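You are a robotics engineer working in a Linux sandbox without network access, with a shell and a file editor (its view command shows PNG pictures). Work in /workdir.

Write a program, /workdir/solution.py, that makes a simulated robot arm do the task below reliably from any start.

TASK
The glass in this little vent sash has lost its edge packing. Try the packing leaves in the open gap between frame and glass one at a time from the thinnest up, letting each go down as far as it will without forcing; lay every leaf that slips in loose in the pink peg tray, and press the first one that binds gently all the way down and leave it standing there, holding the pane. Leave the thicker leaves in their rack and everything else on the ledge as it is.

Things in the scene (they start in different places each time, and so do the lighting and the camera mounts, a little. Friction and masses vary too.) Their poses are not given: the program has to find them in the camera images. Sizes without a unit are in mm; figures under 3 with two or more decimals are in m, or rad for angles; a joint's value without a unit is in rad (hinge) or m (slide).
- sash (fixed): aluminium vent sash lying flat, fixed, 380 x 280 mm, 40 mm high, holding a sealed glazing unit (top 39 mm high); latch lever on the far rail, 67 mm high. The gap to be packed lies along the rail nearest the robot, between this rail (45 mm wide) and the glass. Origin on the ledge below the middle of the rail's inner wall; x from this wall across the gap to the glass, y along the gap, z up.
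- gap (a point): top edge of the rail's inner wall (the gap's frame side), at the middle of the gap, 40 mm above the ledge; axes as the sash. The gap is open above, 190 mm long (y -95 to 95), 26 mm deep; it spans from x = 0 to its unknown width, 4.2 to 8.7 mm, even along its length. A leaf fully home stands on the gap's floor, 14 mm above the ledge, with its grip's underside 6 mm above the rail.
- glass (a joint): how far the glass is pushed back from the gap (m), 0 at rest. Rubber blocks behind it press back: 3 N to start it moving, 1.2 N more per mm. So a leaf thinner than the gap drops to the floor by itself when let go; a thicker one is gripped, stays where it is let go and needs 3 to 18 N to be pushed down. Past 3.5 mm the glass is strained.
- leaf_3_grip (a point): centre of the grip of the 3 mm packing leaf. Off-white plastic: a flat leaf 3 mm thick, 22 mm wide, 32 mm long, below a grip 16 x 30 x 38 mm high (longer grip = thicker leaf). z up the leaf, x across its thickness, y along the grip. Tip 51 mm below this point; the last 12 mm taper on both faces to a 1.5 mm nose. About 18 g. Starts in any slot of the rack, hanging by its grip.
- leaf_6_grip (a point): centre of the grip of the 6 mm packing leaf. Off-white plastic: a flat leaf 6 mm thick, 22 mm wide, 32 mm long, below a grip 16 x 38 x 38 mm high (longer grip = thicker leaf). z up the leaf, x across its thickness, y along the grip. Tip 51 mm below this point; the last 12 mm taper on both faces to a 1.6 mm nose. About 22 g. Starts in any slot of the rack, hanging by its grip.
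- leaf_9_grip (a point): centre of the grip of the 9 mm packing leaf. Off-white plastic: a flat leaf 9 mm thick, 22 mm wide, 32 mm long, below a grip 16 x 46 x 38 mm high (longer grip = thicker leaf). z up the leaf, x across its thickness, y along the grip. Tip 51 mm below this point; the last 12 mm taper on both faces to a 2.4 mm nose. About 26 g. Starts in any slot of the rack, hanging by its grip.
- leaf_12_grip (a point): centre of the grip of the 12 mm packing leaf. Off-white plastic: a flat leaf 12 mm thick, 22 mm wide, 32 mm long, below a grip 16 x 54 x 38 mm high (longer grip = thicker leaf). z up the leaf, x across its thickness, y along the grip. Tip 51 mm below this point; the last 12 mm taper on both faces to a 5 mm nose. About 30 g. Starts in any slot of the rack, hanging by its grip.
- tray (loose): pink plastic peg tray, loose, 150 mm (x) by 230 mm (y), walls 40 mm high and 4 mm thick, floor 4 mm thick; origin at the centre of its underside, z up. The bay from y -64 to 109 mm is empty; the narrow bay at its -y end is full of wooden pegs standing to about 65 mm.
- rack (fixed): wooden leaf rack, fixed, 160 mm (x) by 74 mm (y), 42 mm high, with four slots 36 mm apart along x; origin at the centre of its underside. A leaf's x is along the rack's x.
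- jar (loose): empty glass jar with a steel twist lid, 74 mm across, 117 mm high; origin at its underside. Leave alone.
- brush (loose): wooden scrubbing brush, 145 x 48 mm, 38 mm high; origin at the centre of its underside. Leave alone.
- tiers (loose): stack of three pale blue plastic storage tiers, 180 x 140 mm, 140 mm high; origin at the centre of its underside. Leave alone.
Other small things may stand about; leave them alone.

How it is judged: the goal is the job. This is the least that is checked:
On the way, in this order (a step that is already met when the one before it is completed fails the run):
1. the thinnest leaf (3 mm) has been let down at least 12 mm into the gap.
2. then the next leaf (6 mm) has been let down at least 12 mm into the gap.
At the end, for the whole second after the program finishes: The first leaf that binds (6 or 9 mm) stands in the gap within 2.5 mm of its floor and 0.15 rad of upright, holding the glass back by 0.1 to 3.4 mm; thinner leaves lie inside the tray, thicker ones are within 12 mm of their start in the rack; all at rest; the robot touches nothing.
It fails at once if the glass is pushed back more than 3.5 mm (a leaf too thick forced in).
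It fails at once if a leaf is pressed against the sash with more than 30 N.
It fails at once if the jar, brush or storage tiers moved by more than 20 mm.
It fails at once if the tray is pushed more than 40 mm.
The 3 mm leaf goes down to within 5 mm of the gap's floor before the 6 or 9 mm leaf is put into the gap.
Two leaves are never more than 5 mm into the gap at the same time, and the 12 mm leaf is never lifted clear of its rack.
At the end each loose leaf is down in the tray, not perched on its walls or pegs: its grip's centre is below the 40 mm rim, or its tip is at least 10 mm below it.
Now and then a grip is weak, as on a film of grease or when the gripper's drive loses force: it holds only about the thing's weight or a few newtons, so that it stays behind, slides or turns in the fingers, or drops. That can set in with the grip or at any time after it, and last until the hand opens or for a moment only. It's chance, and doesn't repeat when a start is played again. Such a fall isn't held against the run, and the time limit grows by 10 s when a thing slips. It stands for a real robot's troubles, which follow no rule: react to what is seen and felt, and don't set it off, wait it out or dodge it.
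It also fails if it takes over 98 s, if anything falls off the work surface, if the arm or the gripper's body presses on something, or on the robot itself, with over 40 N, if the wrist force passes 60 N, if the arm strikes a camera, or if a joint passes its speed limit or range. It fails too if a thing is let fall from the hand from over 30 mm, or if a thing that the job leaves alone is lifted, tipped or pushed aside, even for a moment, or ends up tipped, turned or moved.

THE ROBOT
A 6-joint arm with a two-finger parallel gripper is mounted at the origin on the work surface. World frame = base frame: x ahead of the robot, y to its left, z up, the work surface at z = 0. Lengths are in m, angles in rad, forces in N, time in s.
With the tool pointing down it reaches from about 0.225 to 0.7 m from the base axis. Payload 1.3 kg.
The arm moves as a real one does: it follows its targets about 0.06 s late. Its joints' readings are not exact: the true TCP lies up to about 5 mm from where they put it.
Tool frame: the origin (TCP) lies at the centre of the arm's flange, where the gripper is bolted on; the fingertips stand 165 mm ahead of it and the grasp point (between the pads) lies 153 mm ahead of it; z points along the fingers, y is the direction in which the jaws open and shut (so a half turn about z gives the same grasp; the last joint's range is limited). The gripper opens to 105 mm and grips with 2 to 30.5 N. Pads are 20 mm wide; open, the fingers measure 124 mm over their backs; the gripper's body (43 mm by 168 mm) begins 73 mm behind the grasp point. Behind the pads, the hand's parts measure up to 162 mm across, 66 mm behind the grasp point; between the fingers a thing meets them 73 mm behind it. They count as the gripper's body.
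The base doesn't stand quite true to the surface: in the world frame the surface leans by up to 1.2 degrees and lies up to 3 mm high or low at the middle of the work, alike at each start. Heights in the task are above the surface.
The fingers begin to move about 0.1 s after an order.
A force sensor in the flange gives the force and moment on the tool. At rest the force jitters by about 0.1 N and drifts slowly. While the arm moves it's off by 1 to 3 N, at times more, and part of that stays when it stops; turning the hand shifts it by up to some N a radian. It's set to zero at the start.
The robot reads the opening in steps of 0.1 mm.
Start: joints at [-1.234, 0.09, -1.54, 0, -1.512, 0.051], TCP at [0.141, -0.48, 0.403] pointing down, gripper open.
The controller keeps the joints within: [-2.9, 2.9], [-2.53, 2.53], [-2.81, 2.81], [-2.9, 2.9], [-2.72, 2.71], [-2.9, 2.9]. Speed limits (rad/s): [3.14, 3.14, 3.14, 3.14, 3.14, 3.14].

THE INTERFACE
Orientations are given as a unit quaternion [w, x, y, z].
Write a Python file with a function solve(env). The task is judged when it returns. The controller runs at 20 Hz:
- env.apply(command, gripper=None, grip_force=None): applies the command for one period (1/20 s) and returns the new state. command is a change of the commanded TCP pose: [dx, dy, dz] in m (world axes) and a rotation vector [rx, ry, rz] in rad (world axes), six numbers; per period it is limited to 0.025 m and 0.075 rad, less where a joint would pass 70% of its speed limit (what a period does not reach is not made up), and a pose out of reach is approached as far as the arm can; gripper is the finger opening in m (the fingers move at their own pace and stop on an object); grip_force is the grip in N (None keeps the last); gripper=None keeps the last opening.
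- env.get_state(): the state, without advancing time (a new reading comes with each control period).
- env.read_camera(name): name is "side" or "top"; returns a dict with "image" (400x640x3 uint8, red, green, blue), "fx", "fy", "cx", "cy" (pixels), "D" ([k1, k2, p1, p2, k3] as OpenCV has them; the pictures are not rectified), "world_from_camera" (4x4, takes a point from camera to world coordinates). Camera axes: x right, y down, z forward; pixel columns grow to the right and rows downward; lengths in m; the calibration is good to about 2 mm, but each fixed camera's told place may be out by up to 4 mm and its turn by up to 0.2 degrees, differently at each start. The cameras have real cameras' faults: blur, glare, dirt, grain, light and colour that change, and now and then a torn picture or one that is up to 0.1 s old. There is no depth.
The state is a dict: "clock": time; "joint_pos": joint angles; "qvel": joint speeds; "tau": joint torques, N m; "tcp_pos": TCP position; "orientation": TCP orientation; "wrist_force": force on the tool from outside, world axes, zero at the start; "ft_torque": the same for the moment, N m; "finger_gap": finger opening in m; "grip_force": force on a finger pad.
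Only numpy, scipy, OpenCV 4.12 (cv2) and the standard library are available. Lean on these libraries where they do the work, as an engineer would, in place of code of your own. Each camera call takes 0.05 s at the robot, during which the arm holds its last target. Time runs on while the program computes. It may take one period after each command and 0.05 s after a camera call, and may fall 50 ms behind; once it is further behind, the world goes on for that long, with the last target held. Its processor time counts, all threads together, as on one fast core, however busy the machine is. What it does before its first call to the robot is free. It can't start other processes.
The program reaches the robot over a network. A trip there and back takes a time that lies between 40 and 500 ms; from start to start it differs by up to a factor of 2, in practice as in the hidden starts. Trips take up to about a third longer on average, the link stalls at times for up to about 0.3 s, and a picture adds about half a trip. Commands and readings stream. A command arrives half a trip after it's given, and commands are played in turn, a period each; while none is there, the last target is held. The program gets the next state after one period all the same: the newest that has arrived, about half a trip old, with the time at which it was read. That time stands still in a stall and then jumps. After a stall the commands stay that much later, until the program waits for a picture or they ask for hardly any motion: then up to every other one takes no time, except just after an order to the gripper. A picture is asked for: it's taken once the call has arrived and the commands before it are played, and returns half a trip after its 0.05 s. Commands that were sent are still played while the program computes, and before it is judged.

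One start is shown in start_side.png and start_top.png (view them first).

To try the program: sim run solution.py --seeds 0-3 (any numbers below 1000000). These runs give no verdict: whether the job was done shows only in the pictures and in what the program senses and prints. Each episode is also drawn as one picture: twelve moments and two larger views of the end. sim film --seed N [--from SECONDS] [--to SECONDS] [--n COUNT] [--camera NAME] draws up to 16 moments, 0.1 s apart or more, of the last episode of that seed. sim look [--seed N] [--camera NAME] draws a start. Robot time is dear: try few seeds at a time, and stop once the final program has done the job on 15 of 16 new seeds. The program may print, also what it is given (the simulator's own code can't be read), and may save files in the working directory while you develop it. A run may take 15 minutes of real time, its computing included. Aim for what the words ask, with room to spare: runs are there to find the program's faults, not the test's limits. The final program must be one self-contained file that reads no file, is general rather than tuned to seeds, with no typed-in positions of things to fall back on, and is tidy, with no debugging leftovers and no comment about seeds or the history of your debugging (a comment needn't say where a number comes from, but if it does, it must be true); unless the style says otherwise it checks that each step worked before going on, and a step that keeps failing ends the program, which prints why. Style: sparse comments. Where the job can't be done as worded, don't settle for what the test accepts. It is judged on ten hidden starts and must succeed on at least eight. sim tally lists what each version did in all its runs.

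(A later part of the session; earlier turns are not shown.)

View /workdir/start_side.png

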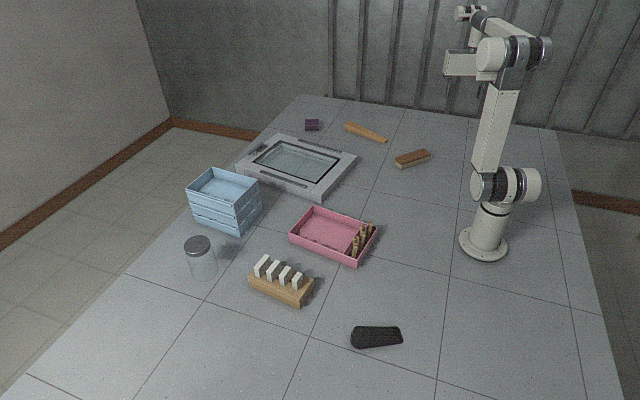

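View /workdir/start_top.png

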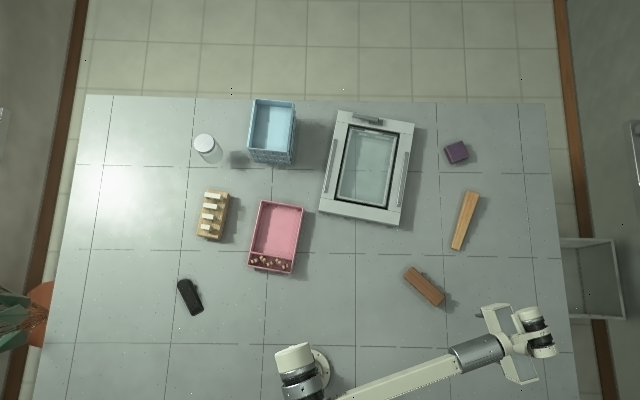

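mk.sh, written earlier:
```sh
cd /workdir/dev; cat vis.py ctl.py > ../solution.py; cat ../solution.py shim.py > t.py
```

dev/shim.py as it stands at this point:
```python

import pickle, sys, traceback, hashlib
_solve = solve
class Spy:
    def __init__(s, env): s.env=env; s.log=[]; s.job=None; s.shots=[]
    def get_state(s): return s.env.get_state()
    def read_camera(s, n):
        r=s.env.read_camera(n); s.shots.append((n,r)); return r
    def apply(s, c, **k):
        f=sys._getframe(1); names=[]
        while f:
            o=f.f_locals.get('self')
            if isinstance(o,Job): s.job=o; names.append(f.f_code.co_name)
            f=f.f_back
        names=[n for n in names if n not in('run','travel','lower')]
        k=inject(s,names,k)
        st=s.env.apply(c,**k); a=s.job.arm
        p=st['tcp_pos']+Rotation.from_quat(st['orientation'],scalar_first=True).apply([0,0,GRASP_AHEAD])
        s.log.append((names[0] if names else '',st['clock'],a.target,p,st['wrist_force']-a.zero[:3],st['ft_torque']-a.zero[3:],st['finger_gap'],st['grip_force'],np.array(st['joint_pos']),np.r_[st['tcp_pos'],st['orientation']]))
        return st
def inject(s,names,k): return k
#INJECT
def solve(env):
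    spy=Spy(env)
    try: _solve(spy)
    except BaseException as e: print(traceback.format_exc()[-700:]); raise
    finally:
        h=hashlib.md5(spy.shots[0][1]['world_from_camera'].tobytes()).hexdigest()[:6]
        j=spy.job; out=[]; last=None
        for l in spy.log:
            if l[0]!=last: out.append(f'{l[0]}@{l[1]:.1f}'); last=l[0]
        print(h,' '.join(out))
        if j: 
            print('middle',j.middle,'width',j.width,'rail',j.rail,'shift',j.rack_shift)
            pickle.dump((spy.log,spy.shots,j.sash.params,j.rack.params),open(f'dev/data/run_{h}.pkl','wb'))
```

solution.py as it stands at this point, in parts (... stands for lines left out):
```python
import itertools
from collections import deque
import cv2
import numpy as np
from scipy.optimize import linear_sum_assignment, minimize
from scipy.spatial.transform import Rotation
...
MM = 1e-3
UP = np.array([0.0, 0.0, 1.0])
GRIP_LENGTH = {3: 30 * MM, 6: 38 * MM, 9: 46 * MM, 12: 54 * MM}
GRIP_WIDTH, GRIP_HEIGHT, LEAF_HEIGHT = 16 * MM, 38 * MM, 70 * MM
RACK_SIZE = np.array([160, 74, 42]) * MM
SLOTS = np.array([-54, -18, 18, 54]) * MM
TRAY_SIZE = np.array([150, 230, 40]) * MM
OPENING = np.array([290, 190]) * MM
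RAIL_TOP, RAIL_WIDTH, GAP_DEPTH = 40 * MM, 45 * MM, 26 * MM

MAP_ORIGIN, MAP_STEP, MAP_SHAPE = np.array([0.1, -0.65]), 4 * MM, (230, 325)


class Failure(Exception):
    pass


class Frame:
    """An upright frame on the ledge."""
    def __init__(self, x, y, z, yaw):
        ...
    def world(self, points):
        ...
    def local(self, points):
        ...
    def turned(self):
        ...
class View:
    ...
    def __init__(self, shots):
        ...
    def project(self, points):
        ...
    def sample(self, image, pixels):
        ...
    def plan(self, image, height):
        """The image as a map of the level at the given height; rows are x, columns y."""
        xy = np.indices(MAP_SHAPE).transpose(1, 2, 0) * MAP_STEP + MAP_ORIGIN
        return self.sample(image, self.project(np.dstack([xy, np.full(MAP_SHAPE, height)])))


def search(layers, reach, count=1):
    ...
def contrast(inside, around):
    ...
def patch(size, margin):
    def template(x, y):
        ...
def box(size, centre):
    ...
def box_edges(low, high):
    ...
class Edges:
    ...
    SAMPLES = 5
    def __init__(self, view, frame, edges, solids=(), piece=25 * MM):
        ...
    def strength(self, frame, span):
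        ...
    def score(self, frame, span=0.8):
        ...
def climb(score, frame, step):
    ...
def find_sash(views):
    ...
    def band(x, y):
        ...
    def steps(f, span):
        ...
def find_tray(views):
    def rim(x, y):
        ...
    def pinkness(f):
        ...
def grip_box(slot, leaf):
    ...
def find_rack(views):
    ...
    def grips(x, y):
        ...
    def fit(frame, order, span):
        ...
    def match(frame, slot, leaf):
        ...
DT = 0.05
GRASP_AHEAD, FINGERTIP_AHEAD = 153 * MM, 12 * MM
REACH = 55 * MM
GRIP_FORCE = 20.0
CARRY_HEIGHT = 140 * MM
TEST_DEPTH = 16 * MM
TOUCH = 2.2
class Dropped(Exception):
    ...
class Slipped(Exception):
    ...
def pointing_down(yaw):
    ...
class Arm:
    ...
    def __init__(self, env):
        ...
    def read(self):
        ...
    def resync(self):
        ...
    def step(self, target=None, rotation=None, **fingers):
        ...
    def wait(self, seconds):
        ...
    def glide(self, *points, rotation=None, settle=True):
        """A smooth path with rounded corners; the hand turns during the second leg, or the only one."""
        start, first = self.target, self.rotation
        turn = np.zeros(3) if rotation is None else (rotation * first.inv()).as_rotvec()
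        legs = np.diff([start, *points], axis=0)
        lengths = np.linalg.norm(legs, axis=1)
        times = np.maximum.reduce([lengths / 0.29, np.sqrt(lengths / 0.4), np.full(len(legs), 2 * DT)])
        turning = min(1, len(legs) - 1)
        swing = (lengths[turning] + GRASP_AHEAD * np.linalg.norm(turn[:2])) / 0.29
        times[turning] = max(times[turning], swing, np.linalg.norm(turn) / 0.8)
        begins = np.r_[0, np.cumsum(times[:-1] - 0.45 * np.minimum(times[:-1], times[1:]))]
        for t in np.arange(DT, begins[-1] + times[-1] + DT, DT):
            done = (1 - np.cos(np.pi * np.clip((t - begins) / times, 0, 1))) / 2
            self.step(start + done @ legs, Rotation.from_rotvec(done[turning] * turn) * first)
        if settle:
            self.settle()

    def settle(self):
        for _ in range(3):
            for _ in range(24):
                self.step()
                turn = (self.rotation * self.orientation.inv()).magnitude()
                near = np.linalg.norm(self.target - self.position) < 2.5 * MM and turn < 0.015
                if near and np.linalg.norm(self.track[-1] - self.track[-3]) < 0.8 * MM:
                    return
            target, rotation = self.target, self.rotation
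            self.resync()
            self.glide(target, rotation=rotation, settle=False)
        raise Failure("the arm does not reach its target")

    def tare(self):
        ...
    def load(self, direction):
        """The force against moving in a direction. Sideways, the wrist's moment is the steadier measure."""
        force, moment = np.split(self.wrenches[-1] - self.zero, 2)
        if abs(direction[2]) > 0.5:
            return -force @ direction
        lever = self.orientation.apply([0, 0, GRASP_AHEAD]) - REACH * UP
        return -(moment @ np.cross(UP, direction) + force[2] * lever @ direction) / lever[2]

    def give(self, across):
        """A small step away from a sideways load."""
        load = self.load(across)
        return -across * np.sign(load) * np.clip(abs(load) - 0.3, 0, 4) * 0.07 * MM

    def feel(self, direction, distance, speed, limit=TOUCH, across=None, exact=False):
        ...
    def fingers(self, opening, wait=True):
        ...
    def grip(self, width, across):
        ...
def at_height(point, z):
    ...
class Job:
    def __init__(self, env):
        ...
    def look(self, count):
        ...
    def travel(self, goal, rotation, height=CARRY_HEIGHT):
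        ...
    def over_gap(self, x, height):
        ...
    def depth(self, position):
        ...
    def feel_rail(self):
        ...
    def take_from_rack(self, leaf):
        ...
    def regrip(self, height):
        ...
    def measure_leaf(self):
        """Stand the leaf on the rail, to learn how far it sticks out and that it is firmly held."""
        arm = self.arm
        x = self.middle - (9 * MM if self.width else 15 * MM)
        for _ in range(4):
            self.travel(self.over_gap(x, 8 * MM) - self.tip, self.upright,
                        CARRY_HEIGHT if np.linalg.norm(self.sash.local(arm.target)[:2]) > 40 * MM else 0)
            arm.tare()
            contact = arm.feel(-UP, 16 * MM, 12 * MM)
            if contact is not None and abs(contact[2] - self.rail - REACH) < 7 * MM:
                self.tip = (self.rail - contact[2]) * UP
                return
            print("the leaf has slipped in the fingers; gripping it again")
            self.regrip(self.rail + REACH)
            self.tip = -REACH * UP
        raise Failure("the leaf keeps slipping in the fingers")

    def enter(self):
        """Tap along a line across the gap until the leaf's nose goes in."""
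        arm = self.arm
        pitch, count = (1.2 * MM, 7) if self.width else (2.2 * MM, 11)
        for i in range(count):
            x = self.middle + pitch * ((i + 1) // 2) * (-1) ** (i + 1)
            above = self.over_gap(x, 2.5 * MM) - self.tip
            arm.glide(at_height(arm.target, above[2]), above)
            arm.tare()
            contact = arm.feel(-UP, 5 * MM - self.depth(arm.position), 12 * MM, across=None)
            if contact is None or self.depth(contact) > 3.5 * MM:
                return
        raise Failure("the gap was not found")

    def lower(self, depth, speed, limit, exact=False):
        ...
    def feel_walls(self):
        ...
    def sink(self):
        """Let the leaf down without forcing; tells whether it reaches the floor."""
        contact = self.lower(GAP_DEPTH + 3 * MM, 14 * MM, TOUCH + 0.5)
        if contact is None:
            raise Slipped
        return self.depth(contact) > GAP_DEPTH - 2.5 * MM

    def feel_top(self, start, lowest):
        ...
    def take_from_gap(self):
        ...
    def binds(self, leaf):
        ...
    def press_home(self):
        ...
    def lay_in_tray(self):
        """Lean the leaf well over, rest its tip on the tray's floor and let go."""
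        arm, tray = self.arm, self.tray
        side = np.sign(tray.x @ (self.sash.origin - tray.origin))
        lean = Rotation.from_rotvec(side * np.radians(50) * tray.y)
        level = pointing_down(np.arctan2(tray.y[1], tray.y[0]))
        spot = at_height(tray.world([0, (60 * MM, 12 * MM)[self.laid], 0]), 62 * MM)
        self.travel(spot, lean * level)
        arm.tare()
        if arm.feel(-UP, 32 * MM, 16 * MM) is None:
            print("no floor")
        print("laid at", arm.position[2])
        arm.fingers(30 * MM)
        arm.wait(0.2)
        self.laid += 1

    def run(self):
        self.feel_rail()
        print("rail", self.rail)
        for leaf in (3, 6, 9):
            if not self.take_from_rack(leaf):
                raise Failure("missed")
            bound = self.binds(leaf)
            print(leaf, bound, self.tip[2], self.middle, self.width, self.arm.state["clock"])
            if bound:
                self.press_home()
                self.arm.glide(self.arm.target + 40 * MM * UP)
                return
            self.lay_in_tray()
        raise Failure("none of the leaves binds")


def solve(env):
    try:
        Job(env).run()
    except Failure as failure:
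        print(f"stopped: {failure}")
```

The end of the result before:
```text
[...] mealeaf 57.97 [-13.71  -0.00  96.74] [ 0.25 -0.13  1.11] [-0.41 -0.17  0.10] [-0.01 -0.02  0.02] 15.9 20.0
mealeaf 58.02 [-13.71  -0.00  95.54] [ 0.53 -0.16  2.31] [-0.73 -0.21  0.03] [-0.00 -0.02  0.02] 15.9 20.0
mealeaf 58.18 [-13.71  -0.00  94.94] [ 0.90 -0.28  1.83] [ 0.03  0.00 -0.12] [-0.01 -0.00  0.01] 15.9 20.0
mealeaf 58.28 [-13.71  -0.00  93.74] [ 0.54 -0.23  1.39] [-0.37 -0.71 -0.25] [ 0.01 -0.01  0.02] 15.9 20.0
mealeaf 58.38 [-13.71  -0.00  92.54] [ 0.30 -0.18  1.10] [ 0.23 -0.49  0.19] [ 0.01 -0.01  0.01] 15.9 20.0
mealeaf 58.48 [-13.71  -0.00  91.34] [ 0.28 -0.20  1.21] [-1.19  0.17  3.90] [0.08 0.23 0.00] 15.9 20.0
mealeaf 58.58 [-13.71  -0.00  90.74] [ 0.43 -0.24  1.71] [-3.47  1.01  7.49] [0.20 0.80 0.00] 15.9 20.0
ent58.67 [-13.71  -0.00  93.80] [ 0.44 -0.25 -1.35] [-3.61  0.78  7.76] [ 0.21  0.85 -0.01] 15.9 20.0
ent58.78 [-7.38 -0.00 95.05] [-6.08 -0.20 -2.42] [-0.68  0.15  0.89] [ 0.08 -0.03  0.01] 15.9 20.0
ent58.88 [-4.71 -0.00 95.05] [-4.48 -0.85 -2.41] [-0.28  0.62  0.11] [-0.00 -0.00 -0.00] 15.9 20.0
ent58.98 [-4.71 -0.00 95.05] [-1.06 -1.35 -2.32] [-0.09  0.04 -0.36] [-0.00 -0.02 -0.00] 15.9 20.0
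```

```bash
cd /workdir/dev; cat > kin.py <<'E'
import pickle,glob,numpy as np
from scipy.spatial.transform import Rotation as R
from scipy.optimize import least_squares
np.set_printoptions(suppress=True,precision=4,linewidth=160)
def fk(q,ax,off,R0):
    q=np.atleast_2d(q); r=R.identity(len(q)); p=np.zeros((len(q),3)); js=[]
    for i in range(6):
        p=p+r.apply(off[i]); js.append(p); r=r*R.from_rotvec(q[:,i:i+1]*ax[i])
    return p+r.apply(off[6]), r*R0, js
if __name__=='__main__':
    L=[l for f in glob.glob('data/run_*.pkl') for l in pickle.load(open(f,'rb'))[0]][::6]
    q=np.array([l[8] for l in L]); T=np.array([l[9] for l in L]); Ro=R.from_quat(T[:,3:],scalar_first=True)
    print(q.min(0),q.max(0))
    import itertools; best=[]
    for s in itertools.product((1,-1),repeat=5):
        ax=np.array([[0,0,1],[0,s[0],0],[0,s[1],0],[0,0,s[2]],[0,s[3],0],[0,0,s[4]]],float)
        _,r,_=fk(q,ax,np.zeros((7,3)),R.identity()); d=r.inv()*Ro; best.append(((d*d.mean().inv()).magnitude().max(),ax,d.mean()))
    e,ax,R0=min(best,key=lambda b:b[0]); print(e,ax,R0.as_rotvec())
    f=least_squares(lambda x:np.r_[(fk(q,ax,x.reshape(7,3),R0)[0]-T[:,:3]).ravel(),1e-4*x],np.zeros(21)); print(f.x.reshape(7,3),np.abs(f.fun).max())
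    pickle.dump((ax,f.x.reshape(7,3),R0),open('data/kin.pk','wb'))
E
python3 kin.py
```

```text
[-1.2345 -0.0572 -1.8546 -0.004  -1.5115  0.0505] [ 0.7094  0.6054 -1.2727  0.8728 -1.0827  2.4582]
6.459313673034423e-16 [[ 0.  0.  1.]
 [ 0.  1.  0.]
 [ 0. -1.  0.]
 [ 0.  0.  1.]
 [ 0. -1.  0.]
 [ 0.  0.  1.]] [-0.     -0.      3.1416]
[[-0.     -0.      0.1117]
 [ 0.      0.0033  0.1117]
 [ 0.      0.0033  0.3287]
 [-0.      0.0033  0.2353]
 [ 0.     -0.0176  0.2353]
 [ 0.     -0.0176  0.0598]
 [ 0.     -0.      0.0598]] 3.287199986029107e-05
```

```bash
cd /workdir/dev; cat > fall.py <<'E'


def lying_boxes(leaf, on_edge):
    """A lying leaf's grip and blade; origin below the grip's centre, y from the tip to the grip."""
    grip, blade = [GRIP_LENGTH[leaf], GRIP_HEIGHT, GRIP_WIDTH], [22 * MM, LEAF_HEIGHT - GRIP_HEIGHT, leaf * MM]
    if on_edge:
        grip, blade = grip[::-1], blade[::-1]
    return box(grip, (0, 0, grip[2] / 2)), box(blade, (0, -LEAF_HEIGHT / 2, grip[2] / 2))


def find_fallen(before, views, leaf, support, known):
    """The frame and posture of a white leaf that is new in the pictures and not at a known point, or None."""
    gains = []
    for old, new in zip(before, views):
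        ratio = new.rgb.min(axis=2) / np.maximum(old.rgb.min(axis=2), 0.9)
        gains.append(np.clip(np.log(ratio + 0.01) - 0.06, 0, 0.3))
        new.features = new.features - old.features
    xy = map_points()
    top = support(xy) + GRIP_WIDTH + 4 * MM
    plan = sum(v.sample(g, v.project(np.dstack([xy, top]))) for v, g in zip(views, gains))
    blobs = cv2.blur(plan, (7, 7)) - cv2.blur(plan, (25, 25))
    spots = []
    for _ in range(len(known) + 2):
        i, j = np.unravel_index(blobs.argmax(), blobs.shape)
        if blobs[i, j] > 0.06:
            spots.append(xy[i, j])
        cv2.circle(blobs, (int(j), int(i)), 8, 0, -1)
    for point in known:
        spots = sorted(spots, key=lambda s: np.linalg.norm(s - point[:2]))
        spots = spots[1:] if spots and np.linalg.norm(spots[0] - point[:2]) < 40 * MM else spots

    best = (0, None)
    for spot, on_edge in itertools.product(spots, (False, True)):
        solids = lying_boxes(leaf, on_edge)
        starts = []
        for yaw in np.arange(24) * np.pi / 12:
            frame = Frame(*spot, float(support(spot)), yaw)
            fits = [silhouette_fit(v, g, frame, solids) for v, g in zip(views, gains)]
            total = sum(fits)
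            i, j = np.unravel_index(total.argmax(), total.shape)
            starts.append((total[i, j], Frame(*(spot + NUDGES[[i, j]]), frame.origin[2], yaw)))
        for fit, frame in sorted(starts, key=lambda s: -s[0])[:2]:
            models = [Edges(v, frame, [e for s in solids for e in box_edges(*s)], solids, 15 * MM) for v in views]
            frame = climb(lambda f: sum(m.score(f) for m in models), frame, 3 * MM)
            score = fit * sum(m.score(frame) for m in models) / sum(m.weight.sum() for m in models)
            if fit > 0.4 and score > best[0]:
                best = (score, (frame, on_edge))
    return best[1]


def silhouette_fit(view, gain, frame, solids):
    """How well the solids' outline matches the gain image, for each nudge of the frame in x and y."""
    centre = view.project(frame.origin)
    corner = np.round(centre).astype(int) - 40
    mask = np.zeros((81, 81), np.uint8)
    for low, high in solids:
        pixels = view.project(frame.world(list(itertools.product(*zip(low, high))))) - corner
        cv2.fillConvexPoly(mask, cv2.convexHull(np.round(pixels * 16).astype(np.int32)), 255, cv2.LINE_AA, 4)
    margin = 12
    window = cv2.getRectSubPix(gain, (81 + 2 * margin,) * 2, tuple(float(c) for c in corner + 40))
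    match = cv2.matchTemplate(window, mask.astype(np.float32) / 255, cv2.TM_CCORR)
    nudges = np.dstack([*np.meshgrid(NUDGES, NUDGES, indexing="ij"), np.zeros((len(NUDGES),) * 2)])
    return view.sample(match, view.project(frame.origin + nudges) - centre + margin) / np.sqrt(mask.sum() / 255) / 3
E
python3 - <<'E'
s=open('vis.py').read()
s=s.replace('''        xy = np.indices(MAP_SHAPE).transpose(1, 2, 0) * MAP_STEP + MAP_ORIGIN
        return self.sample(image, self.project(np.dstack([xy, np.full(MAP_SHAPE, height)])))
''','''        return self.sample(image, self.project(np.dstack([map_points(), np.full(MAP_SHAPE, height)])))


def map_points():
    return np.indices(MAP_SHAPE).transpose(1, 2, 0) * MAP_STEP + MAP_ORIGIN
''')
s=s.replace('(230, 325)\n','(230, 325)\nNUDGES = np.arange(-20, 21, 2) * MM\n')
open('vis.py','w').write(s)
E
cat > ctl.py <<'E'


DT = 0.05
GRASP_AHEAD, FINGERTIP_AHEAD, FINGER_THICKNESS = 153 * MM, 12 * MM, 9.5 * MM
REACH = 55 * MM  # from the grasp point to the tip of a properly held leaf
CARRY_HEIGHT = 140 * MM
TEST_DEPTH = 16 * MM
GRIP_FORCE, TOUCH, MOST_PRESS = 20.0, 2.2, 22.0


class Dropped(Exception):
    pass


class Slipped(Exception):
    pass


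def hand_rotation(yaw, lean):
    """The hand pointing down with its jaws along the heading yaw, then leant about the jaws' axis."""
    return Rotation.from_euler("ZX", [yaw, lean]) * Rotation.from_matrix([[0, -1, 0], [-1, 0, 0], [0, 0, -1]])


def at_height(point, z):
    return np.array([point[0], point[1], z])


class Arm:
    """Moves the grasp point; target and hand (yaw, lean) are the commanded pose."""

    def __init__(self, env):
        self.env = env
        self.state = env.get_state()
        self.wrenches, self.track = deque(maxlen=4), deque(maxlen=3)
        self.zero = np.zeros(6)
        self.loads = []
        self.holding, self.fresh = False, True
        self.read()
        self.resync()
        jaws = self.orientation.apply([0, -1, 0])
        self.hand = np.array([np.arctan2(jaws[1], jaws[0]), 0.0])

    def read(self):
        self.orientation = Rotation.from_quat(self.state["orientation"], scalar_first=True)
        self.position = self.state["tcp_pos"] + self.orientation.apply([0, 0, GRASP_AHEAD])
        self.opening = self.state["finger_gap"]
        self.wrenches.append(np.r_[self.state["wrist_force"], self.state["ft_torque"]])
        self.track.append(self.position)

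    def resync(self):
        self.target, self.rotation = self.position, self.orientation

    def step(self, target=None, **fingers):
        target = self.target if target is None else target
        rotation = hand_rotation(*self.hand)
        shift = target - self.target - GRASP_AHEAD * (rotation.apply(UP) - self.rotation.apply(UP))
        clock = self.state["clock"]
        self.state = self.env.apply(np.r_[shift, (rotation * self.rotation.inv()).as_rotvec()], **fingers)
        self.target, self.rotation = target, rotation
        self.fresh = self.state["clock"] > clock
        if self.fresh:
            self.read()
        if self.holding and self.opening < 12 * MM:
            self.holding = False
            raise Dropped

    def wait(self, seconds):
        for _ in range(round(seconds / DT)):
            self.step()

    def glide(self, *points, hand=None, settle=True):
        """A smooth path with rounded corners; the hand turns during the second leg, or the only one."""
        start, first = self.target, self.hand
        turn = np.zeros(2) if hand is None else np.asarray(hand) - first
        legs = np.diff([start, *points], axis=0)
        lengths = np.linalg.norm(legs, axis=1)
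        times = np.maximum.reduce([lengths / 0.29, np.sqrt(lengths / 0.35), np.full(len(legs), DT)])
        turning = min(1, len(legs) - 1)
        swing = (lengths[turning] + GRASP_AHEAD * abs(turn[1])) / 0.29
        times[turning] = max(times[turning], swing, np.linalg.norm(turn) / 0.85)
        begins = np.r_[0, np.cumsum(times[:-1] - 0.4 * np.minimum(times[:-1], times[1:]))]
        for t in np.arange(DT, begins[-1] + times[-1] + DT, DT):
            done = (1 - np.cos(np.pi * np.clip((t - begins) / times, 0, 1))) / 2
            self.hand = first + done[turning] * turn
            self.step(start + done @ legs)
        if settle:
            self.settle()

    def settle(self):
        for _ in range(3):
            for i in range(30):
                self.step()
                error = np.abs(self.target - self.position) / [3 * MM, 3 * MM, 6 * MM]
                near = error.max() < 1 and (self.rotation * self.orientation.inv()).magnitude() < 0.02
                if i >= 3 and near and np.linalg.norm(self.track[-1] - self.track[0]) < 1.2 * MM:
                    return
            target = self.target
            self.resync()
            self.glide(target, settle=False)
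        raise Failure("the arm does not reach its target")

    def tare(self):
        self.zero = np.median(self.wrenches, axis=0)

    def load(self, direction):
        """The force against moving in a direction. Sideways, the wrist's moment is the steadier measure."""
        force, moment = np.split(self.wrenches[-1] - self.zero, 2)
        if abs(direction[2]) > 0.5:
            return -force @ direction
        lever = self.orientation.apply([0, 0, GRASP_AHEAD]) - REACH * UP
        return -(moment @ np.cross(UP, direction) + force[2] * lever @ direction) / lever[2]

    def give(self, across):
        """A small step away from a sideways load."""
        load = self.load(across)
        return -across * np.sign(load) * np.clip(abs(load) - 0.3, 0, 4) * 0.07 * MM

    def feel(self, direction, end, speed, limit=TOUCH, across=None):
        """Advance until the load passes the limit and return where it did, or None on passing end."""
        contact, count = None, 0
        self.loads = []
        for _ in range(int((abs((end - self.position) @ direction) / speed + 5) / DT)):
            shift = np.zeros(3)
            if self.fresh:
                load = self.load(direction)
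                self.loads.append(load)
                if across is not None:
                    shift = self.give(across)
                if load > limit:
                    contact, count = (contact if count else self.position), count + 1
                    if count == 3 or (count == 2 and load > 2 * limit):
                        break
                elif (end - self.position) @ direction < 0:
                    return None
                else:
                    count = 0
                    if (self.target - self.position) @ direction < 0.25 * speed + (3 + 0.4 * max(load, 0)) * MM:
                        shift = shift + direction * speed * DT
            self.step(self.target + shift)
        else:
            contact = self.position
        self.step(contact)
        return contact

    def descend(self, z, speed, limit=TOUCH, across=None):
        return self.feel(-UP, z * UP, speed, limit, across)

    def fingers(self, opening, wait=True):
        self.holding = False
        self.step(gripper=opening, grip_force=GRIP_FORCE)
        for _ in range(30 * wait):
            if abs(self.opening - opening) < 1.5 * MM:
                break
            self.step()

    def grip(self, *widths):
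        """Close on a thing of one of these widths, giving way along the jaws' axis."""
        across = np.array([np.cos(self.hand[0]), np.sin(self.hand[0]), 0])
        self.tare()
        self.step(gripper=0.0, grip_force=GRIP_FORCE)
        steady = 0
        for _ in range(40):
            before = self.opening
            self.step(self.target + self.fresh * self.give(across))
            stopped = abs(self.opening - before) < 0.15 * MM and self.state["grip_force"] > 0.05
            steady = steady + self.fresh if stopped else 0
            if self.opening < 8 * MM or (steady >= 2 and abs(self.load(across)) < 1.5):
                break
        if min(abs(self.opening - width) for width in widths) > 2 * MM:
            self.fingers(self.opening + 10 * MM)
            raise Dropped
        self.holding = True

    def travel(self, goal, hand, height=CARRY_HEIGHT):
        top = max(height, goal[2])
        self.glide(at_height(self.target, max(top, self.target[2])), at_height(goal, top), goal, hand=hand)


class Job:
    def __init__(self, env):
        self.env = env
        self.before = self.look(3)
        self.sash, self.tray = find_sash(self.before), find_tray(self.before)
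        self.rack, self.slots = find_rack(self.before)
        self.arm = Arm(env)
        self.park = at_height((self.arm.position + self.sash.origin) / 2, 0.22)
        self.upright = (self.sash.yaw, 0.0)
        self.rail = RAIL_TOP
        self.seen_to_felt = np.zeros(3)
        self.middle, self.width = 3.2 * MM, None
        self.rack_shift, self.rack_known = 0.0, False
        self.tip = -REACH * UP
        self.in_tray = []

    def look(self, count):
        return [View([self.env.read_camera(name) for _ in range(count)]) for name in ("top", "side")]

    def on_sash(self, x, height):
        """The point x across the gap and at a height above the rail."""
        return at_height(self.sash.world([x, 0, 0]), self.rail + height)

    def depth(self, position):
        return self.rail - (position + self.tip)[2]

    def lower(self, depth, speed, limit=TOUCH):
        """Lower the tip towards a depth in the gap; returns the depth at which it meets the limit, or None."""
        contact = self.arm.descend(self.rail - depth - self.tip[2], speed, limit, self.sash.x)
        return None if contact is None else self.depth(contact)

    def feel_rail(self):
        """Touch the rail's top and outer wall with the shut fingers, to tie the pictures to the arm."""
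        arm = self.arm
        arm.fingers(0.0, wait=False)
        above = self.on_sash(-RAIL_WIDTH / 2, FINGERTIP_AHEAD + 14 * MM)
        arm.glide(above + 40 * MM * UP, above, hand=None, settle=False) if False else None
        arm.travel(above, self.upright, 110 * MM)
        arm.wait(0.25)
        arm.resync()
        arm.tare()
        top = arm.descend(above[2] - 32 * MM, 22 * MM)
        if top is None:
            raise Failure("the rail's top was not felt where it was seen")
        self.rail = top[2] - FINGERTIP_AHEAD
        wall = -RAIL_WIDTH - FINGER_THICKNESS
        beside = self.on_sash(wall - 15 * MM, FINGERTIP_AHEAD + 4 * MM)
        arm.travel(beside, self.upright, beside[2] + 8 * MM)
        arm.tare()
        if arm.descend(self.rail - 1 * MM, 45 * MM, 3.5) is not None:
            raise Failure("there is no room beside the rail")
        arm.settle()
        arm.tare()
        side = arm.feel(self.sash.x, self.on_sash(wall + 15 * MM, 0), 20 * MM, 1.0)
        if side is None:
            raise Failure("the rail's wall was not felt where it was seen")
        arm.glide(side - 3 * MM * self.sash.x, settle=False)
        error = self.sash.local(side)[0] - wall
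        self.middle += error
        self.seen_to_felt = error * self.sash.x
        self.rack_shift = self.seen_to_felt @ self.rack.x

    def take_from_rack(self, leaf):
        arm, rack = self.arm, self.rack
        height = RACK_SIZE[2] + GRIP_HEIGHT - LEAF_HEIGHT + REACH + (self.rail - RAIL_TOP) / 2
        hand = ((rack.yaw + np.pi / 2) % np.pi - np.pi / 2, 0.0)
        for shift in np.array([0] if self.rack_known else [0, 5, -5, 10, -10]) * MM:
            above = at_height(rack.world([self.slots[leaf] + self.rack_shift + shift, 0, 0]), height + 37 * MM)
            arm.travel(above, hand, above[2] + (shift == 0) * 15 * MM)
            arm.fingers(26 * MM)
            arm.tare()
            if arm.descend(height + 9 * MM, 35 * MM, 3.0) is None:
                arm.glide(at_height(above, height))
                arm.grip(GRIP_WIDTH)
                self.rack_shift = rack.local(arm.target)[0] - self.slots[leaf]
                self.rack_known, self.tip = True, -REACH * UP
                return
        raise Dropped

    def take_from_gap(self, depth=GAP_DEPTH):
        arm = self.arm
        above = self.on_sash(self.middle, LEAF_HEIGHT - depth + FINGERTIP_AHEAD + 8 * MM)
        arm.fingers(60 * MM, wait=False)
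        arm.travel(above, self.upright, above[2])
        arm.tare()
        goal = self.on_sash(self.middle, REACH - depth)
        if arm.descend(goal[2] + 8 * MM, 45 * MM, 3.5) is not None:
            raise Dropped
        arm.glide(goal)
        arm.grip(GRIP_WIDTH)
        self.tip = -REACH * UP

    def regrip(self, height):
        """Let the standing leaf go, still between the fingers, and grip it again at a height above the rail."""
        print("the leaf slips in the fingers; gripping it again")
        arm = self.arm
        arm.fingers(arm.opening + 6 * MM)
        if arm.hand[1]:
            raise Dropped
        arm.glide(at_height(arm.target, self.rail + height))
        arm.grip(GRIP_WIDTH)
        self.tip = -REACH * UP

    def measure_leaf(self):
        """Stand the leaf on the rail, to learn how far it sticks out and that it is firmly held."""
        arm = self.arm
        for _ in range(3):
            above = self.on_sash(self.middle - 12 * MM, 22 * MM) - self.tip
            far = np.linalg.norm((above - arm.target)[:2]) > 80 * MM
            arm.travel(above, (arm.hand if arm.hand[1] else self.upright), CARRY_HEIGHT if far else 0)
            arm.tare()
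            contact = arm.descend(self.rail + 34 * MM, 24 * MM)
            if contact is not None and 44 * MM < contact[2] - self.rail < 67 * MM:
                self.tip = at_height(self.tip, self.rail - contact[2])
                return
            self.regrip(REACH)
        raise Failure("the leaf keeps slipping in the fingers")

    def enter(self):
        """Tap where the gap most likely is until the nose goes in. The glass lies 1 mm below the rail."""
        arm = self.arm
        places = self.middle + np.arange(-12, 12, 0.2) * MM
        belief = np.exp(-0.5 * ((places - self.middle) / ((4 if arm.hand[1] else 2) * MM)) ** 2)
        for _ in range(8):
            x = places[np.convolve(belief, np.ones(11), "same").argmax()]
            above = self.on_sash(x, 12 * MM) - self.tip
            arm.glide(at_height(arm.target, above[2]), above)
            arm.tare()
            depth = self.lower(5 * MM, 18 * MM)
            if depth is None or depth > 3.5 * MM:
                return
            offset = places - self.sash.local(arm.target + self.tip)[0]
            likely = (offset < 0) == (depth > 0.5 * MM)
            belief *= np.where(np.abs(offset) < 1.2 * MM, 0.02, np.where(likely, 1, 0.15))
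        raise Failure("the gap was not found")

    def sinks(self):
        """Let the leaf down without forcing; tells whether it reaches the floor."""
        depth = self.lower(GAP_DEPTH + 3 * MM, 16 * MM, TOUCH + 0.4)
        if depth is None:
            raise Slipped
        return depth > GAP_DEPTH - 2.5 * MM

    def feel_walls(self):
        """Find the gap's middle and width with the thinnest leaf."""
        arm, across = self.arm, self.sash.x
        arm.glide(arm.target + 7 * MM * UP)
        walls = [arm.feel(way, arm.position + 9 * MM * way, 8 * MM, 0.7) for way in (-across, across)]
        if any(wall is None for wall in walls):
            raise Slipped
        near, far = (self.sash.local(wall)[0] for wall in walls)
        self.middle, self.width = (near + far) / 2, far - near + 3 * MM
        arm.glide(at_height(self.on_sash(self.middle, 0), arm.target[2]), settle=False)

    def let_go(self):
        """Release the leaf in the gap and bring the upright hand over it."""
        arm = self.arm
        arm.fingers(arm.opening + 16 * MM)
        above = self.on_sash(self.middle, LEAF_HEIGHT + FINGERTIP_AHEAD)
        if arm.hand[1]:
            arm.travel(above, self.upright, above[2] + 10 * MM)
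        else:
            arm.glide(above)

    def feel_top(self):
        """The depth at which the released leaf has stayed, or None if it has dropped."""
        self.arm.fingers(0.0)
        self.arm.tare()
        self.tip = -(LEAF_HEIGHT + FINGERTIP_AHEAD) * UP
        return self.lower(GAP_DEPTH - 4.5 * MM, 18 * MM)

    def trial(self, leaf):
        """Tells whether the held leaf binds. If so it is left standing part way in, if not it is held."""
        arm = self.arm
        self.measure_leaf()
        self.enter()
        if not arm.hand[1] and self.sinks():
            if leaf == 3:
                self.feel_walls()
                return False
            if np.median(arm.loads[-12:]) < 1.3 and self.width > leaf * MM:
                return False
        for _ in range(3):
            if self.depth(arm.position) > TEST_DEPTH + 1 * MM:
                arm.glide(at_height(arm.target, self.rail - TEST_DEPTH - self.tip[2]))
            elif self.lower(TEST_DEPTH - 0.5 * MM, 8 * MM, 8.0 if leaf == 3 else MOST_PRESS) is not None:
                raise Slipped
            self.let_go()
            depth = None if leaf == 3 else self.feel_top()
            if depth is None:
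                self.take_from_gap()
                if not self.sinks():
                    raise Slipped
                if leaf == 3:
                    self.feel_walls()
                return False
            if depth > 13 * MM:
                return True
            self.take_from_gap(depth)
        raise Failure(f"the {leaf} mm leaf does not go far enough into the gap")

    def binds(self, leaf):
        for _ in range(3):
            try:
                return self.trial(leaf)
            except Slipped:
                self.regrip(REACH - 18 * MM)
        raise Failure(f"the {leaf} mm leaf cannot be let down into the gap")

    def press_home(self, leaf):
        """Press on the leaf's top with the shut fingers until it stands square on the floor."""
        arm = self.arm
        for attempt in range(3):
            self.lower(GAP_DEPTH - 4 * MM, 7 * MM, MOST_PRESS)
            limit = min(max(*arm.loads[-8:], 3.0) + 4.0 + 2 * attempt, MOST_PRESS)
            depth = self.lower(GAP_DEPTH + 3 * MM, 5 * MM, limit)
            print("home", depth, limit)
            if depth is not None and abs(depth - GAP_DEPTH) < 1.2 * MM:
                return
            if attempt == 1:
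                self.square_up(leaf)
        raise Failure(f"the {leaf} mm leaf does not stand on the gap's floor")

    def square_up(self, leaf):
        """Set a crooked leaf upright by pinching the ends of its grip."""
        arm = self.arm
        above = self.on_sash(self.middle, LEAF_HEIGHT + FINGERTIP_AHEAD - 10 * MM)
        arm.glide(above, settle=False)
        arm.fingers(GRIP_LENGTH[leaf] + 40 * MM, wait=False)
        arm.travel(self.on_sash(self.middle, REACH - GAP_DEPTH), (self.sash.yaw + np.pi / 2, 0.0), above[2])
        arm.grip(GRIP_LENGTH[leaf])
        arm.fingers(GRIP_LENGTH[leaf] + 20 * MM)
        arm.travel(above, self.upright, above[2])
        self.feel_top()

    def tray_spot(self):
        spots = [self.tray.world([0, y, 0]) + self.seen_to_felt for y in (60 * MM, 12 * MM)]
        return max(spots, key=lambda s: min((np.linalg.norm((s - p)[:2]) for p in self.in_tray), default=0))

    def lay_in_tray(self):
        """Lean the leaf well over, rest its tip on the tray's floor and let go."""
        arm, spot = self.arm, self.tray_spot()
        yaw = self.tray.yaw % np.pi - np.pi / 2
        away = np.array([-np.sin(yaw), np.cos(yaw), 0]) @ (spot - self.sash.origin)
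        arm.travel(at_height(spot, 68 * MM), (yaw, np.sign(away) * np.radians(50)))
        arm.tare()
        contact = arm.descend(28 * MM, 24 * MM)
        arm.fingers(26 * MM)
        if contact is None:
            raise Dropped
        self.in_tray.append(spot - self.seen_to_felt)

    def support(self, xy):
        """The height of what a fallen leaf would lie on."""
        points = np.concatenate([xy, np.zeros_like(xy[..., :1])], axis=-1)
        height = np.zeros(xy.shape[:-1])
        for frame, centre, size, top in ((self.tray, 0, TRAY_SIZE[:2], 4 * MM),
                                         (self.rack, 0, RACK_SIZE[:2], RACK_SIZE[2]),
                                         (self.sash, OPENING[0] / 2, OPENING + 2 * RAIL_WIDTH, RAIL_TOP)):
            inside = (np.abs(frame.local(points)[..., :2] - [centre, 0]) < size / 2).all(axis=-1)
            height = np.where(inside, top, height)
        return height

    def in_bay(self, point):
        x, y, _ = self.tray.local(point)
        return abs(x) < 63 * MM and -56 * MM < y < 101 * MM

    def look_for(self, leaf):
        arm = self.arm
        arm.glide(at_height(arm.target, max(arm.target[2], CARRY_HEIGHT)), self.park, hand=self.upright)
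        for count in (1, 3):
            found = find_fallen(self.before, self.look(count), leaf, self.support, self.in_tray)
            if found:
                return found
        raise Failure(f"the dropped {leaf} mm leaf was not found")

    def pick_up(self, leaf, frame, on_edge):
        """Grip a lying leaf from above, with its tip to the right of the jaws' heading."""
        arm = self.arm
        centre = frame.origin + self.seen_to_felt
        floor = float(self.support(frame.origin[:2])) + self.rail - RAIL_TOP
        width, height = (GRIP_WIDTH, GRIP_LENGTH[leaf]) if on_edge else (GRIP_LENGTH[leaf], GRIP_WIDTH)
        midway = np.arctan2(centre[1], centre[0]) + np.pi / 2 + 0.06
        yaw = midway + np.clip((frame.yaw - midway + np.pi) % (2 * np.pi) - np.pi, -2.8, 2.8)
        for room, shift in np.array([(28, 0), (14, 5), (14, -5), (28, 12), (28, -12)]) * MM:
            above = at_height(centre + shift * frame.x, floor + 58 * MM)
            arm.fingers(width + room, wait=False)
            arm.travel(above, (yaw, 0.0), CARRY_HEIGHT if shift == 0 else 0)
            arm.tare()
            contact = arm.descend(floor + FINGERTIP_AHEAD + max(0, height - 28 * MM), 30 * MM, 2.5)
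            if contact is None or contact[2] - FINGERTIP_AHEAD < floor + height - 7 * MM:
                arm.glide(arm.target + 2 * MM * UP)
                arm.grip(GRIP_WIDTH, GRIP_LENGTH[leaf])
                return
        raise Dropped

    def set_down(self, point, yaw):
        """Put a leaf that was picked up lying down at a point."""
        arm = self.arm
        yaw += np.pi * np.clip(np.round((arm.hand[0] - yaw) / np.pi), 0, 1)
        arm.travel(point + 42 * MM * UP, (yaw, 0.0))
        arm.tare()
        if arm.descend(point[2], 24 * MM) is None:
            raise Failure("nothing was felt under the leaf")
        width = arm.opening
        arm.fingers(width + 12 * MM)
        return width

    def raise_upright(self, leaf):
        """Lay the leaf on the glass and grip it there aslant, so that a quarter turn brings it upright."""
        arm = self.arm
        glass = self.on_sash(self.middle + 45 * MM, -1 * MM)
        on_edge = self.set_down(glass, self.sash.yaw) < GRIP_WIDTH + 5 * MM
        half = (GRIP_LENGTH[leaf] if on_edge else GRIP_WIDTH) / 2
        yaw = arm.hand[0]
        grasp = glass + max(half, 18 * MM) * UP
        arm.glide(grasp + 4 * MM * UP, grasp, hand=(yaw, -np.pi / 4))
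        arm.grip(GRIP_WIDTH if on_edge else GRIP_LENGTH[leaf])
        tip = Frame(*glass, yaw).world([0, GRIP_HEIGHT / 2 - LEAF_HEIGHT, half]) - grasp
        hand = (yaw if on_edge else self.sash.yaw + np.pi / 2, np.pi / 4)
        self.tip = (hand_rotation(*hand) * arm.rotation.inv()).apply(tip)
        arm.travel(self.on_sash(self.middle - 12 * MM, 22 * MM) - self.tip, hand, 0)

    def locate(self, leaf, tried):
        """Where a leaf that has left the fingers is: "rack", "gap", or the frame and posture it lies in."""
        print(f"the {leaf} mm leaf is not in the fingers")
        homes = {"rack": self.rack.world([self.slots[leaf] + self.rack_shift, 0, 0]),
                 "gap": self.on_sash(self.middle, 0)}
        for name, home in homes.items():
            if name != tried and np.linalg.norm((self.arm.position - home)[:2]) < 8 * MM:
                return name
        return self.look_for(leaf)

    def deal_with(self, leaf):
        """Try one leaf and put it where it belongs; tells whether it binds."""
        arm, place, loose = self.arm, "rack", False
        for _ in range(6):
            tried = place
            try:
                if place == "rack":
                    self.take_from_rack(leaf)
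                elif place == "gap":
                    self.take_from_gap()
                elif not loose:
                    self.pick_up(leaf, *place)
                    self.raise_upright(leaf)
                elif self.in_bay(place[0].origin):
                    self.in_tray.append(place[0].origin)
                    return False
                else:
                    self.pick_up(leaf, *place)
                    spot = self.tray_spot()
                    self.set_down(at_height(spot, -4 * MM), self.tray.yaw % np.pi - np.pi / 2)
                    self.in_tray.append(spot - self.seen_to_felt)
                    return False
                tried = None
                if not loose and self.binds(leaf):
                    self.press_home(leaf)
                    return True
                loose = True
                self.lay_in_tray()
                return False
            except Dropped:
                place = self.locate(leaf, tried)
                print(place if isinstance(place, str) else (place[0].params, place[1]))
        raise Failure(f"the {leaf} mm leaf keeps getting away")

    def run(self):
        self.feel_rail()
        print("err", self.middle)
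        for leaf in (3, 6, 9):
            if self.deal_with(leaf):
                self.arm.glide(self.arm.target + 50 * MM * UP)
                print(f"the {leaf} mm leaf binds and stands in the gap")
                return
            print(f"the {leaf} mm leaf is loose and lies in the tray", self.tip[2])
        raise Failure("none of the leaves binds")


def solve(env):
    try:
        Job(env).run()
    except Failure as failure:
        print(f"stopped: {failure}")
E
sed -i '/if False else None/d' ctl.py
sed -i "s/not in('run','travel','lower')/not in('run','lower')/" shim.py
echo 'cd /workdir/dev; cat vis.py fall.py ctl.py > ../solution.py; cat ../solution.py shim.py > t.py' > mk.sh
cat > ik.py <<'E'
import sys; sys.path.insert(0,'..')
from kin import *; from solution import hand_rotation
ax,off,R0=pickle.load(open('data/kin.pk','rb'))
def ik(p,hand,q):
    r=hand_rotation(*hand); fl=p-r.apply([0,0,.153])
    def f(q):
        a,b,_=fk(q,ax,off,R0); return np.r_[a[0]-fl,0.3*(b[0]*r.inv()).as_rotvec()]
    s=least_squares(f,q); return s.x,np.abs(s.fun).max()
for sx,sy,yaw in ((.48,-.2,-.21),(.545,-.205,-.2),(.545,-.2,.2),(.48,-.135,.2)):
  for k in (0,1):
   for edge in (0,1):
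    X=np.array([np.cos(yaw),np.sin(yaw),0]); g=np.array([sx,sy,.055]); y=yaw+k*np.pi
    W=[(g+.048*X,(yaw,0)),(g+.048*X,(y,0)),(g+.048*X,(y,-.785)),(g+[0,0,.05],(y if edge else yaw+1.57,.785)),(g+[0,0,.01],(y if edge else yaw+1.57,.785))]
    q=np.array([-.22,.23,-1.71,0,-1.2,1.16]); Q=[];E=0;V=0
    for (a,h),(b,i) in zip(W,W[1:]):
        turn=np.linalg.norm(np.array(i)-h)
        for t in np.linspace(0,1,9):
            q0=q; q,e=ik(a+t*(b-a),np.array(h)+t*(np.array(i)-h),q); Q.append(q);E=max(E,e)
            if t>0 and turn: V=max(V,np.abs(q-q0).max()/(turn/8))
    Q=np.array(Q); print(sx,yaw,k,edge,Q.min(0)[2:].round(2),Q.max(0)[2:].round(2),round(E,4),round(V,2))
E
sh mk.sh; python3 ik.py; cd ..; sim run dev/t.py --seeds 2-5
```

```text
0.48 -0.21 0 0 [-1.81 -0.81 -2.07 -0.11] [-0.96  0.08 -0.96  2.16] 0.0 1.61
0.48 -0.21 0 1 [-1.67 -0.81 -1.59  0.9 ] [-1.46  0.68 -1.12  2.16] 0.0 1.12
0.48 -0.21 1 0 [-1.67 -0.16 -2.07 -2.19] [-0.96  0.69 -1.1   1.45] 0.0 1.4
0.48 -0.21 1 1 [-1.81 -0.81 -1.54 -2.19] [-1.31  0.69 -1.15  1.45] 0.0 1.09
0.545 -0.2 0 0 [-1.59 -0.8  -2.24 -0.11] [-0.49  0.09 -1.01  2.09] 0.0 1.52
0.545 -0.2 0 1 [-1.43 -0.8  -1.61  0.98] [-1.24  0.7  -1.18  2.09] 0.0 1.09
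0.545 -0.2 1 0 [-1.45 -0.16 -2.24 -2.1 ] [-0.49  0.71 -1.14  1.46] 0.0 1.33
0.545 -0.2 1 1 [-1.59 -0.81 -1.58 -2.1 ] [-1.05  0.71 -1.21  1.46] 0.0 1.07
0.545 0.2 0 0 [-1.77 -0.96 -2.09 -0.44] [-0.7   0.02 -0.84  1.96] 0.0 1.87
0.545 0.2 0 1 [-1.71 -0.96 -1.87  0.79] [-0.96  0.57 -0.98  1.96] 0.0 1.34
0.545 0.2 1 0 [-1.42 -0.31 -2.09 -2.29] [-0.7   0.59 -1.2   1.1 ] 0.0 1.27
0.545 0.2 1 1 [-1.87 -0.98 -1.84 -2.29] [-0.78  0.59 -0.98  1.1 ] 0.0 1.29
0.48 0.2 0 0 [-1.99 -0.94 -1.96 -0.31] [-1.15  0.03 -0.84  2.09] 0.0 1.85
0.48 0.2 0 1 [-1.92 -0.94 -1.73  0.74] [-1.37  0.57 -0.99  2.09] 0.0 1.28
0.48 0.2 1 0 [-1.71 -0.26 -1.96 -2.35] [-1.15  0.59 -1.12  1.18] 0.0 1.38
0.48 0.2 1 1 [-2.07 -0.95 -1.68 -2.35] [-1.24  0.59 -1.05  1.18] 0.0 1.21
seed 2: ran (58.61 s, 0.75 s of it while the program computed)
  peaks (forces smoothed over 0.04 s; joint_speed as a share of its limit): {'wrist_N': 22.45, 'joint_speed': 0.7}
  printed:
    err -0.004435054213696785
    the 3 mm leaf is loose and lies in the tray -0.05424475490654211
    the 6 mm leaf is loose and lies in the tray -0.05390094268060687
    home 0.026198715262131245 12.077339106747557
    the 9 mm leaf binds and stands in the gap
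    a1bd31 feel_rail@1.8 take_from_rack@7.8 measure_leaf@12.4 enter@16.1 sinks@17.9 feel_walls@19.4 lay_in_tray@21.5 take_from_rack@25.5 measure_leaf@29.2 enter@33.2 sinks@35.0 lay_in_tray@36.3 take_from_rack@40.5 measure_leaf@44.5 enter@48.2 sinks@50.1 trial@50.4 let_go@51.5 feel_top@52.6 press_home@54.1 @56.6
    middle -0.004751525821569255 width 0.007069157860323976 rail 0.034913838484372114 shift -0.0076350036713052
seed 3: ran (43.74 s, 0.78 s of it while the program computed)
  peaks (forces smoothed over 0.04 s; joint_speed as a share of its limit): {'wrist_N': 24.99, 'joint_speed': 0.59}
  printed:
    err 0.003151117627024766
    the 3 mm leaf is loose and lies in the tray -0.05426798080354407
    home 0.026203433845013724 10.371462173471947
    the 6 mm leaf binds and stands in the gap
    3a919f feel_rail@2.0 take_from_rack@8.5 measure_leaf@13.4 enter@17.4 sinks@19.1 feel_walls@20.4 lay_in_tray@21.6 take_from_rack@26.0 measure_leaf@29.6 enter@33.4 sinks@35.1 trial@35.5 let_go@36.5 feel_top@37.7 press_home@39.4 @41.7
    middle 0.0019477127084652265 width 0.004518072896372191 rail 0.03478021168877475 shift -4.886433032054785e-05
seed 4: ran (56.79 s, 0.78 s of it while the program computed)
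  peaks (forces smoothed over 0.04 s; joint_speed as a share of its limit): {'wrist_N': 20.97, 'joint_speed': 0.54}
  printed:
    err 0.0033784269978718987
    the 3 mm leaf is loose and lies in the tray -0.05393821338140019
    the 6 mm leaf is loose and lies in the tray -0.054014165687290325
    home 0.026210359487421703 10.105902413831988
    the 9 mm leaf binds and stands in the gap
    35b051 feel_rail@1.7 take_from_rack@8.3 measure_leaf@13.0 enter@16.6 sinks@18.2 feel_walls@19.7 lay_in_tray@21.0 take_from_rack@25.1 measure_leaf@28.7 enter@32.3 sinks@33.8 lay_in_tray@35.6 take_from_rack@39.9 measure_leaf@43.4 enter@47.1 sinks@48.6 trial@49.3 let_go@50.3 feel_top@51.2 press_home@52.9 @54.8
    middle 0.0032477726733612993 width 0.006630048571098375 rail 0.03497912843622396 shift 0.00017564848866063326
seed 5: ran (47.84 s, 0.76 s of it while the program computed)
  peaks (forces smoothed over 0.04 s; joint_speed as a share of its limit): {'wrist_N': 19.67, 'joint_speed': 0.55}
  printed:
    err 0.003361846513356878
    the 3 mm leaf is loose and lies in the tray -0.05968196883053005
    home 0.02622169948507777 9.920062184382132
    the 6 mm leaf binds and stands in the gap
    77cf1a feel_rail@2.1 take_from_rack@8.9 measure_leaf@13.6 enter@17.1 sinks@18.7 feel_walls@20.1 lay_in_tray@21.3 take_from_rack@24.9 measure_leaf@28.9 enter@32.6 sinks@34.4 let_go@35.0 feel_top@36.1 take_from_gap@37.6 trial@40.5 let_go@41.2 feel_top@42.2 press_home@43.9 @45.7
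    middle 0.0021088026857741015 width 0.00439587454092176 rail 0.03511701053871415 shift 0.00016172274079936932
seed 2 drawn, picture: /workdir/pics/film_23_2.png
seed 3 drawn, picture: /workdir/pics/film_23_3.png
seed 4 drawn, picture: /workdir/pics/film_23_4.png
seed 5 drawn, picture: /workdir/pics/film_23_5.png
4 run
```

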